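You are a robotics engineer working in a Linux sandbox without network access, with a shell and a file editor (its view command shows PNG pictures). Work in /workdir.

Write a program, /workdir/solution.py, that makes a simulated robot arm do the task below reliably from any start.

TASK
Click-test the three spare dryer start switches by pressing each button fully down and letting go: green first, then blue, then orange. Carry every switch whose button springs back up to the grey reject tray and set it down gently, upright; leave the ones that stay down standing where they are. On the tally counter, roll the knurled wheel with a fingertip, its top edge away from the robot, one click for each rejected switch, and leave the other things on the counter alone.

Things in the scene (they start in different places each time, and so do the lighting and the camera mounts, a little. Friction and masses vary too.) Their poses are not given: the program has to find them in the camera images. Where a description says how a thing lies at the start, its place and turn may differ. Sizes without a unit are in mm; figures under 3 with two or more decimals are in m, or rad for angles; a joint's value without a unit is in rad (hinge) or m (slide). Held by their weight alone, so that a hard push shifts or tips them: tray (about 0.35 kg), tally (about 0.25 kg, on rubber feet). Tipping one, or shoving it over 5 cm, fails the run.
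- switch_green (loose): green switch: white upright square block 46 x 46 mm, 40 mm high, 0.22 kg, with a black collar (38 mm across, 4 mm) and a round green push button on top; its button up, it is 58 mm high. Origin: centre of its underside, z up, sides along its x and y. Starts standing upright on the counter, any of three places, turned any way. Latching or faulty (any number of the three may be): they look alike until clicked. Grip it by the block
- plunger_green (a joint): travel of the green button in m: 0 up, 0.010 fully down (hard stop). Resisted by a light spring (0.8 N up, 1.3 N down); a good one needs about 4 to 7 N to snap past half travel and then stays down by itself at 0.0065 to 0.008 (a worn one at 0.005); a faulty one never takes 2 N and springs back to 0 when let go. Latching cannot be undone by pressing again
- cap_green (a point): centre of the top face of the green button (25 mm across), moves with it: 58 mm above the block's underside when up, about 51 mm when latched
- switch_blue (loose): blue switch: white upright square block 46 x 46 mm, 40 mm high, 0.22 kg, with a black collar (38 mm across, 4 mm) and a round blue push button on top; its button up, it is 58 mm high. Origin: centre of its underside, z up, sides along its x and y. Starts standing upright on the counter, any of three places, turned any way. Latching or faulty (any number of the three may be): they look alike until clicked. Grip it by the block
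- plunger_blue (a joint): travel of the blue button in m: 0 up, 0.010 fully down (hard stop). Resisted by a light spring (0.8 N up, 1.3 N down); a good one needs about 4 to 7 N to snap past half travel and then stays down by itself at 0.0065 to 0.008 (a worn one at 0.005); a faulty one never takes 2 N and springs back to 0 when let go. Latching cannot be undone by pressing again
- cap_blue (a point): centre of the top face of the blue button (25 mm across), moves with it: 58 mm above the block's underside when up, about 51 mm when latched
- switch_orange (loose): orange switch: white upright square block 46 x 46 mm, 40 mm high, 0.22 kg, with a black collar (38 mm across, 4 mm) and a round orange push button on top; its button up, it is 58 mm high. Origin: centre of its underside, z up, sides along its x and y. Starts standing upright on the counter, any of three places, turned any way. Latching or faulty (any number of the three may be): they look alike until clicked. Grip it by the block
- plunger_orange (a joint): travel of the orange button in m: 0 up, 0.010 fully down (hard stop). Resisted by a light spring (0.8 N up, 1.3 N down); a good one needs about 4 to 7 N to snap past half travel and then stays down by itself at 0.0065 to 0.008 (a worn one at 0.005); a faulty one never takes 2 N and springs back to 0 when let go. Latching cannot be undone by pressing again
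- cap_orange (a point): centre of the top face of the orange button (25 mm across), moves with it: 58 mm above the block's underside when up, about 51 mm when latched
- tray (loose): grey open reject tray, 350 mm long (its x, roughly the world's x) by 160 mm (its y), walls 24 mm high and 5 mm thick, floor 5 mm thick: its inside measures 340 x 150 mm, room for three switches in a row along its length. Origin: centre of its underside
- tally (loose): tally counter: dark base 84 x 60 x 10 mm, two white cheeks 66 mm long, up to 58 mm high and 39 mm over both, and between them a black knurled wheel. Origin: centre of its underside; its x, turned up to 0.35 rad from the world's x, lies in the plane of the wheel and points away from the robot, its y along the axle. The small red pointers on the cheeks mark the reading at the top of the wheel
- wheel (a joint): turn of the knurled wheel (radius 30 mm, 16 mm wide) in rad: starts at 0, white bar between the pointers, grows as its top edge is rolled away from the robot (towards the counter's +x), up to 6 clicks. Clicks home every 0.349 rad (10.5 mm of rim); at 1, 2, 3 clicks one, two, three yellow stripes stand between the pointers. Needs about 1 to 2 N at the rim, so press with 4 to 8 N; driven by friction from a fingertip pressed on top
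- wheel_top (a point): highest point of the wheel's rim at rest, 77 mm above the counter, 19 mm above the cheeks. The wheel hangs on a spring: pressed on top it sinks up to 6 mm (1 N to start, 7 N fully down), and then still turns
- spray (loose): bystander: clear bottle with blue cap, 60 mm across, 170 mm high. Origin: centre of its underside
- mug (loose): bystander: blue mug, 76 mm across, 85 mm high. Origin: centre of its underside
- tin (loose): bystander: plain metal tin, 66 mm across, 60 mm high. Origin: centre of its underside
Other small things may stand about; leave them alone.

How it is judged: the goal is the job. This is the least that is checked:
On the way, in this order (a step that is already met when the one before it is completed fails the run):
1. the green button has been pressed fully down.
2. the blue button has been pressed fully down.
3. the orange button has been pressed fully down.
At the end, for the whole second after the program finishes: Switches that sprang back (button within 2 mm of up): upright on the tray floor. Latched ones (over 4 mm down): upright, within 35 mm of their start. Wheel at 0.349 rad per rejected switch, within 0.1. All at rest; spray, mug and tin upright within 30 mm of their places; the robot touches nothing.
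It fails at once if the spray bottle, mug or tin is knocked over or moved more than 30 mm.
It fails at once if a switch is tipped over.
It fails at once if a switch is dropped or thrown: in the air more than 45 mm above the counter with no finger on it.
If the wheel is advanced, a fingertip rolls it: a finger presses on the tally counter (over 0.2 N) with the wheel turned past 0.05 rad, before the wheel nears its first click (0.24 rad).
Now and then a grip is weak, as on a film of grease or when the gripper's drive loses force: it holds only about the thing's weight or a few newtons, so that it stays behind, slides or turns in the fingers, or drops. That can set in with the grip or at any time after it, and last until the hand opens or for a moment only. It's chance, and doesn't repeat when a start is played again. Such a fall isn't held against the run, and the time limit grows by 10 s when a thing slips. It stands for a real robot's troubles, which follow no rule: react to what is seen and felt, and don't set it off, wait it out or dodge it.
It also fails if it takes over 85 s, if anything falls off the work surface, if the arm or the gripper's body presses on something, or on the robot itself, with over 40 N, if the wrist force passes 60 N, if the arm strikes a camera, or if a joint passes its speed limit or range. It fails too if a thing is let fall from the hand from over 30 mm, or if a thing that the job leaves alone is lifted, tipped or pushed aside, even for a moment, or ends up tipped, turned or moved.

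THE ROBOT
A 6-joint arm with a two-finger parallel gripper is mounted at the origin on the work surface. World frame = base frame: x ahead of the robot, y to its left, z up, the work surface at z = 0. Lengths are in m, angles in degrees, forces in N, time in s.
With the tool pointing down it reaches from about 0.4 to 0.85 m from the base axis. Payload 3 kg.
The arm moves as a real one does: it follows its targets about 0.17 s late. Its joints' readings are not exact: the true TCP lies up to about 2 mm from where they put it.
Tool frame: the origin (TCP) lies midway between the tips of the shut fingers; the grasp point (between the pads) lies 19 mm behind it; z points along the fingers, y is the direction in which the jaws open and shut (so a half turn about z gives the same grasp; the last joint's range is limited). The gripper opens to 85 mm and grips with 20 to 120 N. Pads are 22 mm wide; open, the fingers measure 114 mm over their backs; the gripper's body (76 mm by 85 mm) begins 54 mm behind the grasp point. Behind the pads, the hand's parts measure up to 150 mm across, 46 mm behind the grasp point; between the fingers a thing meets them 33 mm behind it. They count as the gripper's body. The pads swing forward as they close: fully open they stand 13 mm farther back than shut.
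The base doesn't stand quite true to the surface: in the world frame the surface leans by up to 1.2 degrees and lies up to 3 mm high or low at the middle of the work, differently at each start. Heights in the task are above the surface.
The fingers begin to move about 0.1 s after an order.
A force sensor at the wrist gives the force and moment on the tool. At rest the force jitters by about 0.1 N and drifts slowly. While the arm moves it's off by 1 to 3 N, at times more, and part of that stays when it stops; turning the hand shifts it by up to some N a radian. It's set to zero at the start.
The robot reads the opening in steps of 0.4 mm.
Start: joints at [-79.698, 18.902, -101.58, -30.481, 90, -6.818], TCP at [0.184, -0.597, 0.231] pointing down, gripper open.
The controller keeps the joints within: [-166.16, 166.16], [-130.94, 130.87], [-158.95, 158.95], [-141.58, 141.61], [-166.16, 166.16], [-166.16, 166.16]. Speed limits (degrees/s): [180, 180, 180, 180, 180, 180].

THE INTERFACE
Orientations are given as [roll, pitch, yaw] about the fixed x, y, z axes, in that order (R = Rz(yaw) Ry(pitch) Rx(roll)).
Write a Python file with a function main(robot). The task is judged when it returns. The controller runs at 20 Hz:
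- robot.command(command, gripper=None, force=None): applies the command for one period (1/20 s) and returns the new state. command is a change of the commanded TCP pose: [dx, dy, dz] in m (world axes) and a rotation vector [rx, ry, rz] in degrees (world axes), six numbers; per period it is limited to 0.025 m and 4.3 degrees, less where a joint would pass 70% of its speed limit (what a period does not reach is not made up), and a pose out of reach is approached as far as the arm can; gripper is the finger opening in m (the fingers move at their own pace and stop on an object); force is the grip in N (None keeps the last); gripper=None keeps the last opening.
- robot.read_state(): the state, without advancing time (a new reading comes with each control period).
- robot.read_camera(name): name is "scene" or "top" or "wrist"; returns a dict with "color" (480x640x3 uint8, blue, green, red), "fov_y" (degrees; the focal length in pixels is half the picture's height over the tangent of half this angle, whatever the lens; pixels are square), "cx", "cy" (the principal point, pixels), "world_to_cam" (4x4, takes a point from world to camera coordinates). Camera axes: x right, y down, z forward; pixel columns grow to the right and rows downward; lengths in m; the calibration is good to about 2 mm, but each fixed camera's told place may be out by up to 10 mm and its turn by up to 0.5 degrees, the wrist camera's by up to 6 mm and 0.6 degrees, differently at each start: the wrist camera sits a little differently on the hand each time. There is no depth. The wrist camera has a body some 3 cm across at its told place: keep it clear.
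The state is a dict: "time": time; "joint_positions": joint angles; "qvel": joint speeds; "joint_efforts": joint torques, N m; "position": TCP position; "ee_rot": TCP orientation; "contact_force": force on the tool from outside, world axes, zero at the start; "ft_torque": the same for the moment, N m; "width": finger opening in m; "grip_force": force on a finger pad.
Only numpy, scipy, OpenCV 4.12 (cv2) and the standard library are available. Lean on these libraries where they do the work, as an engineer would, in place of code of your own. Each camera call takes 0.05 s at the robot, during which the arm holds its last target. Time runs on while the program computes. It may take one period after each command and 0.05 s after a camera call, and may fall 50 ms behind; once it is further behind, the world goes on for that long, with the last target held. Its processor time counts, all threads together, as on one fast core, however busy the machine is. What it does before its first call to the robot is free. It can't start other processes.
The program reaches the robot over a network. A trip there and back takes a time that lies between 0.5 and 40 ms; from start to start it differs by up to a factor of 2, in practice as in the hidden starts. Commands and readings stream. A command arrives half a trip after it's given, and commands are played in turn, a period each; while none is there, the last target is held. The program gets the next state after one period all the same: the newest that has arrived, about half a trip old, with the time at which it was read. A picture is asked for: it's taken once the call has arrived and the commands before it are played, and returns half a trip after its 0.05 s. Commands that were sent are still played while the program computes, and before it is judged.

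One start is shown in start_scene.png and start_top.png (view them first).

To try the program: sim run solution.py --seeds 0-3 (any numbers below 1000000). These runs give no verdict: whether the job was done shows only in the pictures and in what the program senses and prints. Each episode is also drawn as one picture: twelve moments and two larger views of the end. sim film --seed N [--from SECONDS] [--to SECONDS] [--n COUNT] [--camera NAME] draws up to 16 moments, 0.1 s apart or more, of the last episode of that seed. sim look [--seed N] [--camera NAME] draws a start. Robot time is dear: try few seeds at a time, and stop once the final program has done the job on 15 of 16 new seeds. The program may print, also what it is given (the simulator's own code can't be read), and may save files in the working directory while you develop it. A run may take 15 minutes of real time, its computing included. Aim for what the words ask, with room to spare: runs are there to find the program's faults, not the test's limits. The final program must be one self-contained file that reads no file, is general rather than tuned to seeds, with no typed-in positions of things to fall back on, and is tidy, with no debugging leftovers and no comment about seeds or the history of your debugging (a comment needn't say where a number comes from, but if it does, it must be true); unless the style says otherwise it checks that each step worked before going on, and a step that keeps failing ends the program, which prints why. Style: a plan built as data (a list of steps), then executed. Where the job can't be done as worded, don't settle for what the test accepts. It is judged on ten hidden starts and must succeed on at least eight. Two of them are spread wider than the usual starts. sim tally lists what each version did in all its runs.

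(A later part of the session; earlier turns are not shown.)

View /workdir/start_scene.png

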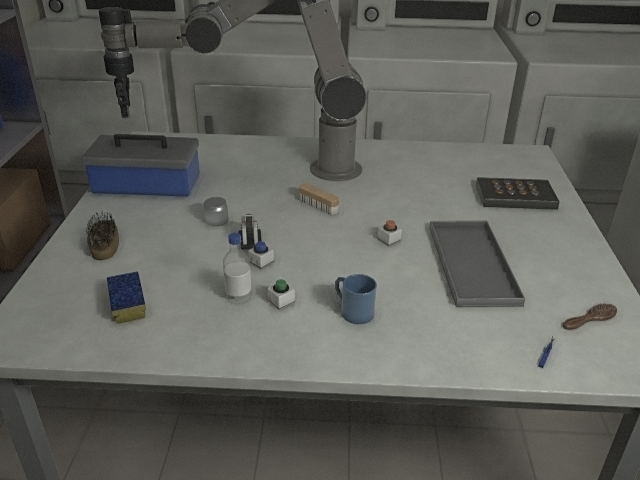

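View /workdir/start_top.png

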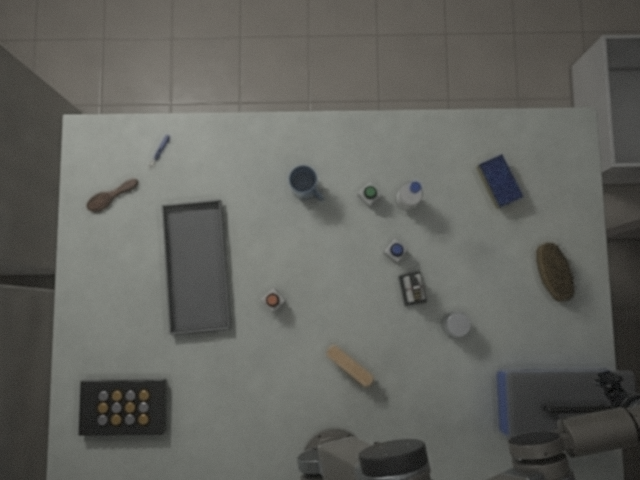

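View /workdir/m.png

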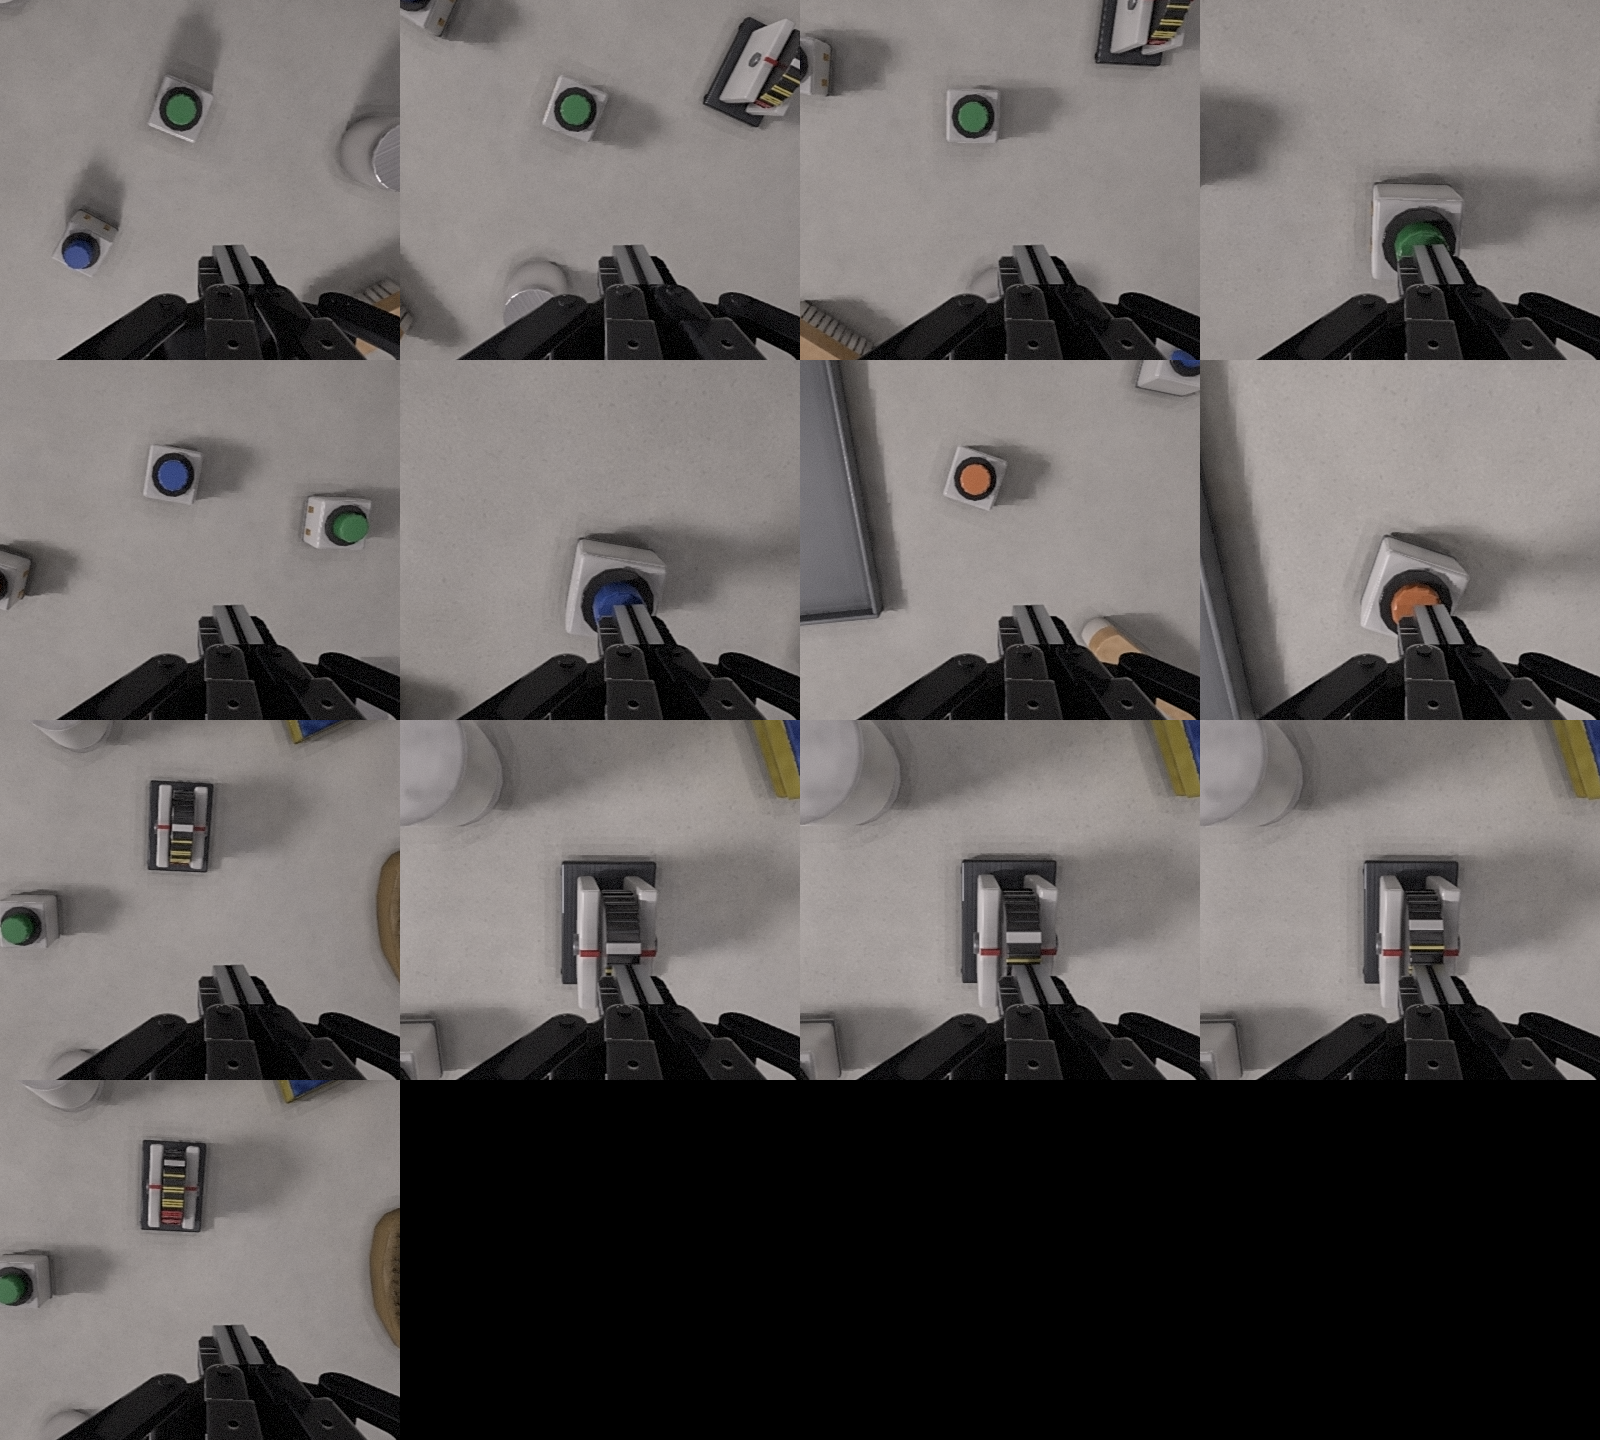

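```bash
cd /workdir; python3 - <<'E'
import pickle,numpy as np
np.set_printoptions(precision=2,suppress=True,linewidth=200)
F,L=pickle.load(open('data/e2.pkl','rb'))
q0=None
for t,s,tag in L:
    if tag in('w0','w1') and (34.2<s['time']<35.9 or 36.4<s['time']<39.3):
        if q0 is None:q0=s['joint_positions']
        print('%.2f'%s['time'],t[:3]*1e3,(s['position']-t[:3])*1e3,s['joint_positions']-q0,s['joint_efforts'][:4],s['contact_force'])
E
```

```text
34.21 [ 581.58 -347.8    70.59] [ 0.23 -0.3   0.52] [0. 0. 0. 0. 0. 0.] [ 14.   -20.51   0.82 -10.35] [-0.56  0.77  5.14]
34.26 [ 581.58 -347.8    70.59] [ 0.23 -0.31  0.52] [-0.  0.  0. -0.  0.  0.] [ 13.88 -21.26   0.75  -9.95] [-0.61  0.72  5.17]
34.31 [ 581.74 -347.81   70.59] [ 0.07 -0.3   0.53] [-0. -0. -0. -0. -0.  0.] [ 13.8  -21.88   0.73  -9.52] [-0.6   0.79  5.15]
34.36 [ 582.06 -347.82   70.59] [-0.24 -0.28  0.52] [ 0. -0. -0. -0.  0. -0.] [ 13.99 -21.67   1.34  -9.1 ] [-0.49  0.83  5.15]
34.41 [ 582.54 -347.84   70.59] [-0.73 -0.26  0.52] [-0. -0. -0. -0.  0. -0.] [ 14.7  -19.91   3.2   -8.65] [-0.51  0.82  5.1 ]
34.46 [ 583.17 -347.87   70.59] [-1.36 -0.22  0.51] [ 0.  0. -0.  0. -0. -0.] [ 15.71 -16.99   6.69  -7.62] [-0.53  0.75  5.14]
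34.51 [ 583.97 -347.91   70.59] [-2.14 -0.19  0.53] [ 0. -0.  0. -0.  0.  0.] [ 17.35 -12.34  12.49  -5.8 ] [-0.56  0.67  5.11]
34.56 [ 584.92 -347.95   70.59] [-3.12 -0.08  0.34] [ 0.    0.02  0.   -0.   -0.    0.04] [ 16.53 -13.39  19.95  -3.81] [-1.33  0.07  5.92]
34.61 [ 585.87 -348.     70.59] [-4.06  0.38 -0.34] [ 0.04  0.08  0.   -0.   -0.01  0.1 ] [ 16.51 -14.47  28.21  -1.8 ] [-0.95 -3.47  6.2 ]
34.66 [ 586.83 -348.04   70.59] [-5.05  0.48 -0.95] [ 0.04  0.14  0.02 -0.   -0.01  0.12] [ 19.78 -14.53  32.27   0.58] [-2.01 -4.55  8.93]
34.71 [ 587.78 -348.08   70.59] [-5.08  0.33 -0.75] [ 0.07  0.21  0.16 -0.   -0.01  0.16] [ 17.34 -14.48  31.32   3.17] [-1.21 -3.26  6.44]
34.76 [ 588.73 -348.13   70.59] [-4.97  0.25 -0.54] [ 0.12  0.29  0.32  0.   -0.01  0.2 ] [ 16.72 -14.89  31.84   5.16] [-1.09 -2.21  6.88]
34.81 [ 589.69 -348.17   70.59] [-5.15  0.32 -0.7 ] [ 0.16  0.38  0.5   0.13 -0.01  0.25] [ 17.48 -14.9   32.12   3.32] [-2.23 -2.79  5.99]
34.86 [ 590.48 -348.21   70.59] [-5.05  0.31 -0.74] [ 0.2   0.46  0.68  0.24 -0.01  0.29] [ 17.32 -14.9   31.47   3.69] [-1.67 -2.5   6.35]
34.91 [ 591.12 -348.24   70.59] [-4.77  0.27 -0.72] [ 0.24  0.54  0.87  0.34 -0.01  0.33] [ 17.43 -15.05  31.74   3.61] [-2.73 -2.56  6.31]
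34.96 [ 591.59 -348.26   70.59] [-4.43  0.26 -0.78] [ 0.28  0.62  1.04  0.44 -0.01  0.38] [ 17.25 -15.52  31.47   3.52] [-2.3  -3.99  6.16]
35.01 [ 591.91 -348.27   70.59] [-3.87  0.23 -0.69] [ 0.32  0.69  1.2   0.52 -0.01  0.41] [ 16.74 -15.19  31.     3.8 ] [-0.45 -3.33  5.63]
35.06 [ 592.07 -348.28   70.59] [-3.33  0.21 -0.63] [ 0.36  0.75  1.33  0.58 -0.01  0.44] [ 16.84 -15.28  31.     3.69] [-0.35 -3.17  5.83]
35.11 [ 592.07 -348.28   70.59] [-2.81  0.19 -0.63] [ 0.38  0.79  1.44  0.64 -0.01  0.46] [ 16.85 -15.49  30.83   3.76] [-0.48 -3.39  6.06]
35.16 [ 592.07 -348.28   70.59] [-2.44  0.17 -0.62] [ 0.4   0.83  1.51  0.68 -0.01  0.48] [ 16.81 -15.58  30.83   3.7 ] [-0.66 -3.44  6.05]
35.21 [ 592.07 -348.28   70.59] [-2.22  0.16 -0.63] [ 0.41  0.85  1.56  0.71 -0.01  0.49] [ 16.89 -15.55  30.82   3.69] [-0.64 -3.13  6.16]
35.26 [ 592.07 -348.28   70.59] [-2.09  0.15 -0.64] [ 0.42  0.86  1.59  0.72 -0.01  0.5 ] [ 16.94 -15.58  30.97   3.75] [-0.96 -3.43  6.24]
35.31 [ 592.07 -348.28   70.59] [-2.    0.14 -0.63] [ 0.42  0.87  1.6   0.73 -0.01  0.5 ] [ 16.96 -15.44  30.99   3.69] [-1.06 -3.16  6.36]
35.36 [ 592.07 -348.28   70.59] [-1.97  0.13 -0.64] [ 0.42  0.87  1.61  0.74 -0.01  0.51] [ 17.05 -15.43  31.05   3.72] [-1.05 -3.22  6.2 ]
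35.41 [ 592.07 -348.28   70.59] [-1.93  0.14 -0.64] [ 0.42  0.88  1.62  0.74 -0.01  0.51] [ 16.91 -15.45  31.02   3.71] [-0.95 -3.13  6.18]
35.46 [ 592.07 -348.28   70.59] [-1.92  0.13 -0.65] [ 0.42  0.88  1.62  0.74 -0.01  0.51] [ 17.   -15.49  31.     3.73] [-1.11 -3.14  6.19]
35.51 [ 592.07 -348.28   71.24] [-1.92  0.13 -1.31] [ 0.42  0.88  1.62  0.75 -0.01  0.51] [ 16.94 -15.81  31.12   3.7 ] [-0.99 -3.18  6.09]
35.56 [ 592.07 -348.28   72.56] [-1.92  0.14 -2.62] [ 0.42  0.88  1.63  0.76 -0.01  0.51] [ 16.96 -19.93  31.     3.92] [-0.77 -3.49  6.25]
35.61 [ 592.07 -348.28   74.53] [-2.01  0.2  -4.71] [ 0.42  0.88  1.64  0.8  -0.01  0.51] [ 16.99 -30.15  30.73   4.21] [-0.66 -3.63  6.73]
35.66 [ 592.07 -348.28   77.15] [-2.11  0.26 -7.47] [ 0.42  0.88  1.66  0.88 -0.01  0.51] [ 17.01 -47.26  29.11   5.11] [-0.41 -4.48  9.58]
35.71 [ 592.07 -348.28   79.12] [-2.24  0.34 -9.62] [ 0.42  0.88  1.71  1.02 -0.01  0.51] [ 16.97 -71.42  26.93   6.2 ] [-0.5  -5.53 13.56]
35.76 [ 592.07 -348.28   80.43] [ -2.45   0.52 -10.7 ] [ 0.42  0.81  1.74  1.22 -0.01  0.51] [ 17.01 -73.59  27.92   5.73] [ 0.65 -5.06 10.08]
35.81 [ 592.07 -348.28   81.09] [ -2.96   0.93 -10.89] [ 0.43  0.67  1.74  1.51 -0.01  0.51] [ 17.02 -76.72  30.01   3.77] [ 0.11 -3.34  5.61]
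35.86 [ 589.45 -348.16   81.09] [ -0.67   1.04 -10.05] [ 0.42  0.52  1.74  1.75 -0.01  0.51] [ 16.55 -76.42  30.03   3.43] [-0.24 -2.96  5.1 ]
36.41 [ 581.58 -347.8    81.09] [ 0.67  1.44 -0.25] [ 0.14 -1.27  0.17  1.6  -0.    0.07] [-15.88 -78.8    3.08 -13.27] [-0.93  0.19 -0.5 ]
36.46 [ 581.58 -347.8    81.09] [ 0.46  1.   -0.06] [ 0.1  -1.28  0.16  1.58 -0.    0.06] [-15.85 -78.86   3.06 -13.26] [-0.78 -0.39 -0.06]
36.73 [ 581.58 -347.8    80.49] [ 0.02 -0.07  1.02] [ 0.01 -1.32  0.14  1.53 -0.    0.02] [-15.96 -78.7    3.03 -13.37] [-0.7  -0.14 -0.05]
36.77 [ 581.58 -347.8    79.89] [ 0.02 -0.13  1.64] [ 0.   -1.32  0.14  1.51 -0.    0.01] [-15.96 -75.46   3.09 -13.45] [-0.78  0.06  0.06]
36.83 [ 581.58 -347.8    79.29] [ 0.09 -0.25  2.37] [-0.   -1.32  0.14  1.48 -0.    0.01] [-15.99 -69.58   3.07 -13.49] [-0.62 -0.08  0.03]
36.88 [ 581.58 -347.8    78.69] [ 0.2  -0.36  3.14] [-0.   -1.32  0.13  1.42 -0.    0.01] [-15.96 -61.82   3.03 -13.43] [-0.93 -0.24 -0.  ]
36.92 [ 581.58 -347.8    78.09] [ 0.37 -0.49  3.95] [-0.   -1.32  0.12  1.35 -0.    0.01] [-15.96 -52.33   3.13 -13.4 ] [-0.49  0.1  -0.1 ]
36.98 [ 581.58 -347.8    77.49] [ 0.54 -0.63  4.79] [-0.01 -1.32  0.11  1.28 -0.    0.01] [-15.99 -41.26   3.06 -13.44] [-0.49  0.06  0.12]
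37.02 [ 581.58 -347.8    76.89] [ 0.72 -0.78  5.63] [-0.01 -1.32  0.1   1.2  -0.    0.  ] [-15.96 -28.52   3.11 -13.43] [-0.29 -0.1  -0.04]
37.08 [ 581.58 -347.8    76.29] [ 0.92 -0.93  6.51] [-0.01 -1.32  0.09  1.12 -0.    0.01] [-16.01 -14.32   3.04 -13.36] [-0.72 -0.36  0.14]
37.12 [ 581.58 -347.8    75.69] [ 1.06 -1.04  6.88] [-0.01 -1.27  0.09  1.03 -0.    0.  ] [-16.01 -16.56   2.21 -13.09] [-0.66 -0.52  0.5 ]
37.17 [ 581.58 -347.8    75.09] [ 0.97 -1.    6.4 ] [-0.01 -1.15  0.09  0.95 -0.    0.  ] [-15.99 -17.59   1.59 -13.41] [-0.78 -0.45  0.32]
37.23 [ 581.58 -347.8    74.49] [ 0.86 -0.9   5.77] [-0.01 -1.02  0.09  0.88 -0.    0.  ] [-15.96 -18.09   0.84 -13.39] [-0.52 -0.75  0.23]
37.27 [ 581.58 -347.8    73.89] [ 0.77 -0.83  5.19] [-0.01 -0.89  0.09  0.79 -0.    0.  ] [-16.05 -18.35  -0.03 -13.44] [-0.49 -0.38  0.19]
37.33 [ 581.58 -347.8    73.29] [ 0.69 -0.77  4.68] [-0.01 -0.77  0.09  0.71 -0.    0.  ] [-15.99 -18.47  -1.01 -13.43] [-0.38 -0.29  0.22]
37.38 [ 581.58 -347.8    72.69] [ 0.37 -0.51  3.99] [-0.01 -0.66  0.05  0.63 -0.    0.  ] [-16.04 -18.47   3.21 -13.33] [-0.27 -0.1   0.4 ]
37.42 [ 581.58 -347.8    72.09] [ 0.13 -0.33  3.45] [-0.01 -0.55  0.02  0.55 -0.    0.  ] [-15.99 -18.39   2.77 -13.32] [-0.18 -0.47  0.66]
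37.48 [ 581.58 -347.8    71.49] [ 0.14 -0.33  3.3 ] [-0.01 -0.46  0.01  0.45 -0.    0.  ] [-15.99 -17.51   2.19 -12.94] [-0.69 -0.55  1.37]
37.52 [ 581.58 -347.8    70.89] [ 0.17 -0.37  3.22] [-0.01 -0.37  0.01  0.36 -0.    0.  ] [-15.96 -17.17   1.93 -12.93] [-0.73 -0.49  2.06]
37.58 [ 581.58 -347.8    70.29] [ 0.2  -0.37  3.17] [-0.01 -0.29  0.01  0.28 -0.    0.  ] [-16.   -16.74   1.73 -12.76] [-0.59 -0.17  2.85]
37.62 [ 581.58 -347.8    69.69] [ 0.2  -0.39  3.11] [-0.01 -0.21  0.01  0.2  -0.    0.  ] [-15.93 -16.38   1.51 -12.57] [-0.96 -0.11  3.35]
37.67 [ 581.58 -347.8    69.09] [ 0.23 -0.39  3.09] [-0.01 -0.13  0.    0.11 -0.    0.  ] [-15.99 -16.08   1.27 -12.45] [-0.76  0.06  4.3 ]
37.73 [ 581.58 -347.8    70.68] [ 0.23 -0.4   0.88] [-0.01 -0.05 -0.    0.03  0.    0.  ] [-15.99 -16.43   1.09 -12.21] [-0.61  0.17  4.89]
37.77 [ 581.58 -347.8    70.68] [ 0.21 -0.37  0.48] [-0.01 -0.   -0.   -0.01  0.    0.  ] [-15.99 -17.48   1.18 -11.97] [-0.54  0.1   4.99]
37.83 [ 581.58 -347.8    70.68] [ 0.2  -0.39  0.46] [-0.01 -0.   -0.   -0.01 -0.    0.  ] [-15.95 -18.54   1.13 -11.37] [-0.53  0.23  5.04]
37.88 [ 581.58 -347.8    70.68] [ 0.2  -0.38  0.45] [-0.01 -0.   -0.01 -0.01 -0.    0.  ] [-15.93 -20.16   1.08 -10.68] [-0.52  0.18  5.15]
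37.92 [ 581.58 -347.8    70.68] [ 0.21 -0.38  0.46] [-0.01 -0.   -0.   -0.01  0.    0.  ] [-16.   -21.36   1.06 -10.02] [-0.47  0.07  5.12]
37.98 [ 581.58 -347.8    70.68] [ 0.21 -0.38  0.46] [-0.01 -0.   -0.   -0.01 -0.    0.  ] [-16.   -22.35   1.07  -9.47] [-0.53  0.13  5.25]
38.02 [ 581.58 -347.8    70.68] [ 0.2  -0.38  0.45] [-0.01 -0.   -0.   -0.01 -0.    0.  ] [-15.98 -23.29   1.    -8.87] [-0.61  0.2   5.19]
38.08 [ 581.74 -347.81   70.68] [ 0.05 -0.37  0.47] [-0.01 -0.   -0.   -0.01  0.    0.  ] [-15.95 -24.07   1.1   -8.31] [-0.57  0.26  5.22]
38.12 [ 582.06 -347.82   70.68] [-0.26 -0.37  0.48] [-0.01 -0.   -0.   -0.01 -0.    0.  ] [-15.68 -24.27   1.72  -7.64] [-0.54  0.06  5.29]
38.17 [ 582.54 -347.84   70.68] [-0.75 -0.32  0.45] [-0.01 -0.   -0.01 -0.01  0.    0.  ] [-15.02 -23.27   3.65  -6.71] [-0.5   0.09  5.15]
38.23 [ 583.17 -347.87   70.68] [-1.38 -0.31  0.47] [-0.01 -0.   -0.   -0.01  0.    0.  ] [-13.88 -20.63   7.42  -5.37] [-0.64  0.16  5.26]
38.27 [ 583.97 -347.91   70.68] [-2.18 -0.28  0.47] [-0.01 -0.   -0.   -0.01 -0.    0.  ] [-12.2  -16.21  13.26  -3.34] [-0.55  0.15  5.12]
38.33 [ 584.92 -347.95   70.68] [-3.13 -0.23  0.46] [-0.01 -0.   -0.   -0.01 -0.    0.  ] [-9.88 -9.51 21.83 -0.75] [-0.47  0.21  5.22]
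38.38 [ 585.87 -348.     70.68] [-4.21 -0.11 -0.04] [-0.01  0.04 -0.   -0.01 -0.    0.  ] [ -7.39 -15.22  30.93   1.73] [-0.49 -1.    6.08]
38.42 [ 586.83 -348.04   70.68] [-5.13 -0.07 -0.63] [-0.01  0.12  0.03 -0.01 -0.    0.  ] [ -4.98 -15.85  33.36   4.08] [-1.23 -0.39  6.18]
38.48 [ 587.78 -348.08   70.68] [-5.53 -0.39 -0.69] [-0.    0.19  0.17  0.04  0.    0.  ] [ -2.36 -14.88  32.85   3.43] [-0.68  2.77  6.51]
38.52 [ 588.73 -348.13   70.68] [-6.02 -0.7  -0.87] [-0.    0.27  0.34  0.17  0.01  0.  ] [  0.29 -15.07  32.95   3.07] [-0.76  3.34  7.65]
38.58 [ 589.69 -348.17   70.68] [-6.25 -1.2  -0.74] [-0.    0.34  0.52  0.26  0.01  0.  ] [  2.83 -14.11  32.27   3.54] [-0.72  3.85  8.24]
38.62 [ 590.48 -348.21   70.68] [-6.33 -1.69 -0.66] [-0.    0.42  0.71  0.36  0.01  0.  ] [  5.45 -13.84  32.08   3.55] [-0.84  3.96  8.66]
38.67 [ 591.12 -348.24   70.68] [-6.24 -2.2  -0.52] [-0.    0.5   0.9   0.45  0.01  0.  ] [  7.82 -13.51  31.74   3.64] [-0.9   4.72  9.59]
38.73 [ 591.59 -348.26   70.68] [-6.05 -2.68 -0.42] [-0.    0.58  1.08  0.54  0.01  0.  ] [  9.82 -13.2   31.41   3.73] [-0.85  5.02 10.64]
38.77 [ 591.91 -348.27   70.68] [-5.79 -3.12 -0.34] [-0.    0.64  1.24  0.63  0.01  0.  ] [ 11.46 -12.84  31.28   3.76] [-1.3   5.21 11.81]
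38.83 [ 592.07 -348.28   70.68] [-5.46 -3.48 -0.26] [-0.    0.69  1.37  0.7   0.01  0.07] [ 12.72 -12.6   31.23   3.75] [-2.37  5.6  12.63]
38.88 [ 592.07 -348.28   70.68] [-5.08 -3.78 -0.2 ] [-0.    0.74  1.48  0.75  0.01  0.1 ] [ 13.47 -12.42  31.06   3.77] [-2.86  5.63 13.33]
38.92 [ 592.07 -348.28   70.68] [-4.75 -4.01 -0.11] [-0.    0.77  1.56  0.79  0.01  0.11] [ 13.85 -12.39  30.47   4.02] [-1.4   4.95 12.51]
38.98 [ 592.07 -348.28   70.68] [-4.53 -4.19 -0.04] [-0.01  0.79  1.61  0.81  0.01  0.12] [ 14.01 -12.7   30.29   4.1 ] [ 0.46  5.12 12.2 ]
39.02 [ 592.07 -348.28   70.68] [-4.45 -4.25 -0.06] [-0.    0.8   1.64  0.83  0.01  0.13] [ 14.07 -12.48  30.75   3.9 ] [-1.5   5.65 13.05]
39.08 [ 592.07 -348.28   70.68] [-4.42 -4.28 -0.09] [-0.    0.81  1.65  0.84  0.01  0.13] [ 14.13 -12.19  30.83   3.99] [-2.    5.83 13.38]
39.12 [ 592.07 -348.28   70.68] [-4.37 -4.29 -0.07] [-0.    0.81  1.66  0.84  0.01  0.13] [ 14.1  -12.18  30.86   3.95] [-2.31  5.89 13.48]
39.17 [ 592.07 -348.28   70.68] [-4.36 -4.31 -0.06] [-0.    0.81  1.66  0.85  0.01  0.13] [ 14.2  -12.18  30.86   3.96] [-2.31  5.91 13.57]
39.23 [ 592.07 -348.28   70.68] [-4.36 -4.32 -0.06] [-0.    0.81  1.67  0.85  0.01  0.14] [ 14.24 -12.16  30.87   3.94] [-2.42  5.9  13.59]
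39.27 [ 592.07 -348.28   71.33] [-4.34 -4.33 -0.71] [-0.    0.81  1.67  0.85  0.01  0.14] [ 14.21 -12.51  30.94   3.95] [-2.3   5.85 13.53]
```

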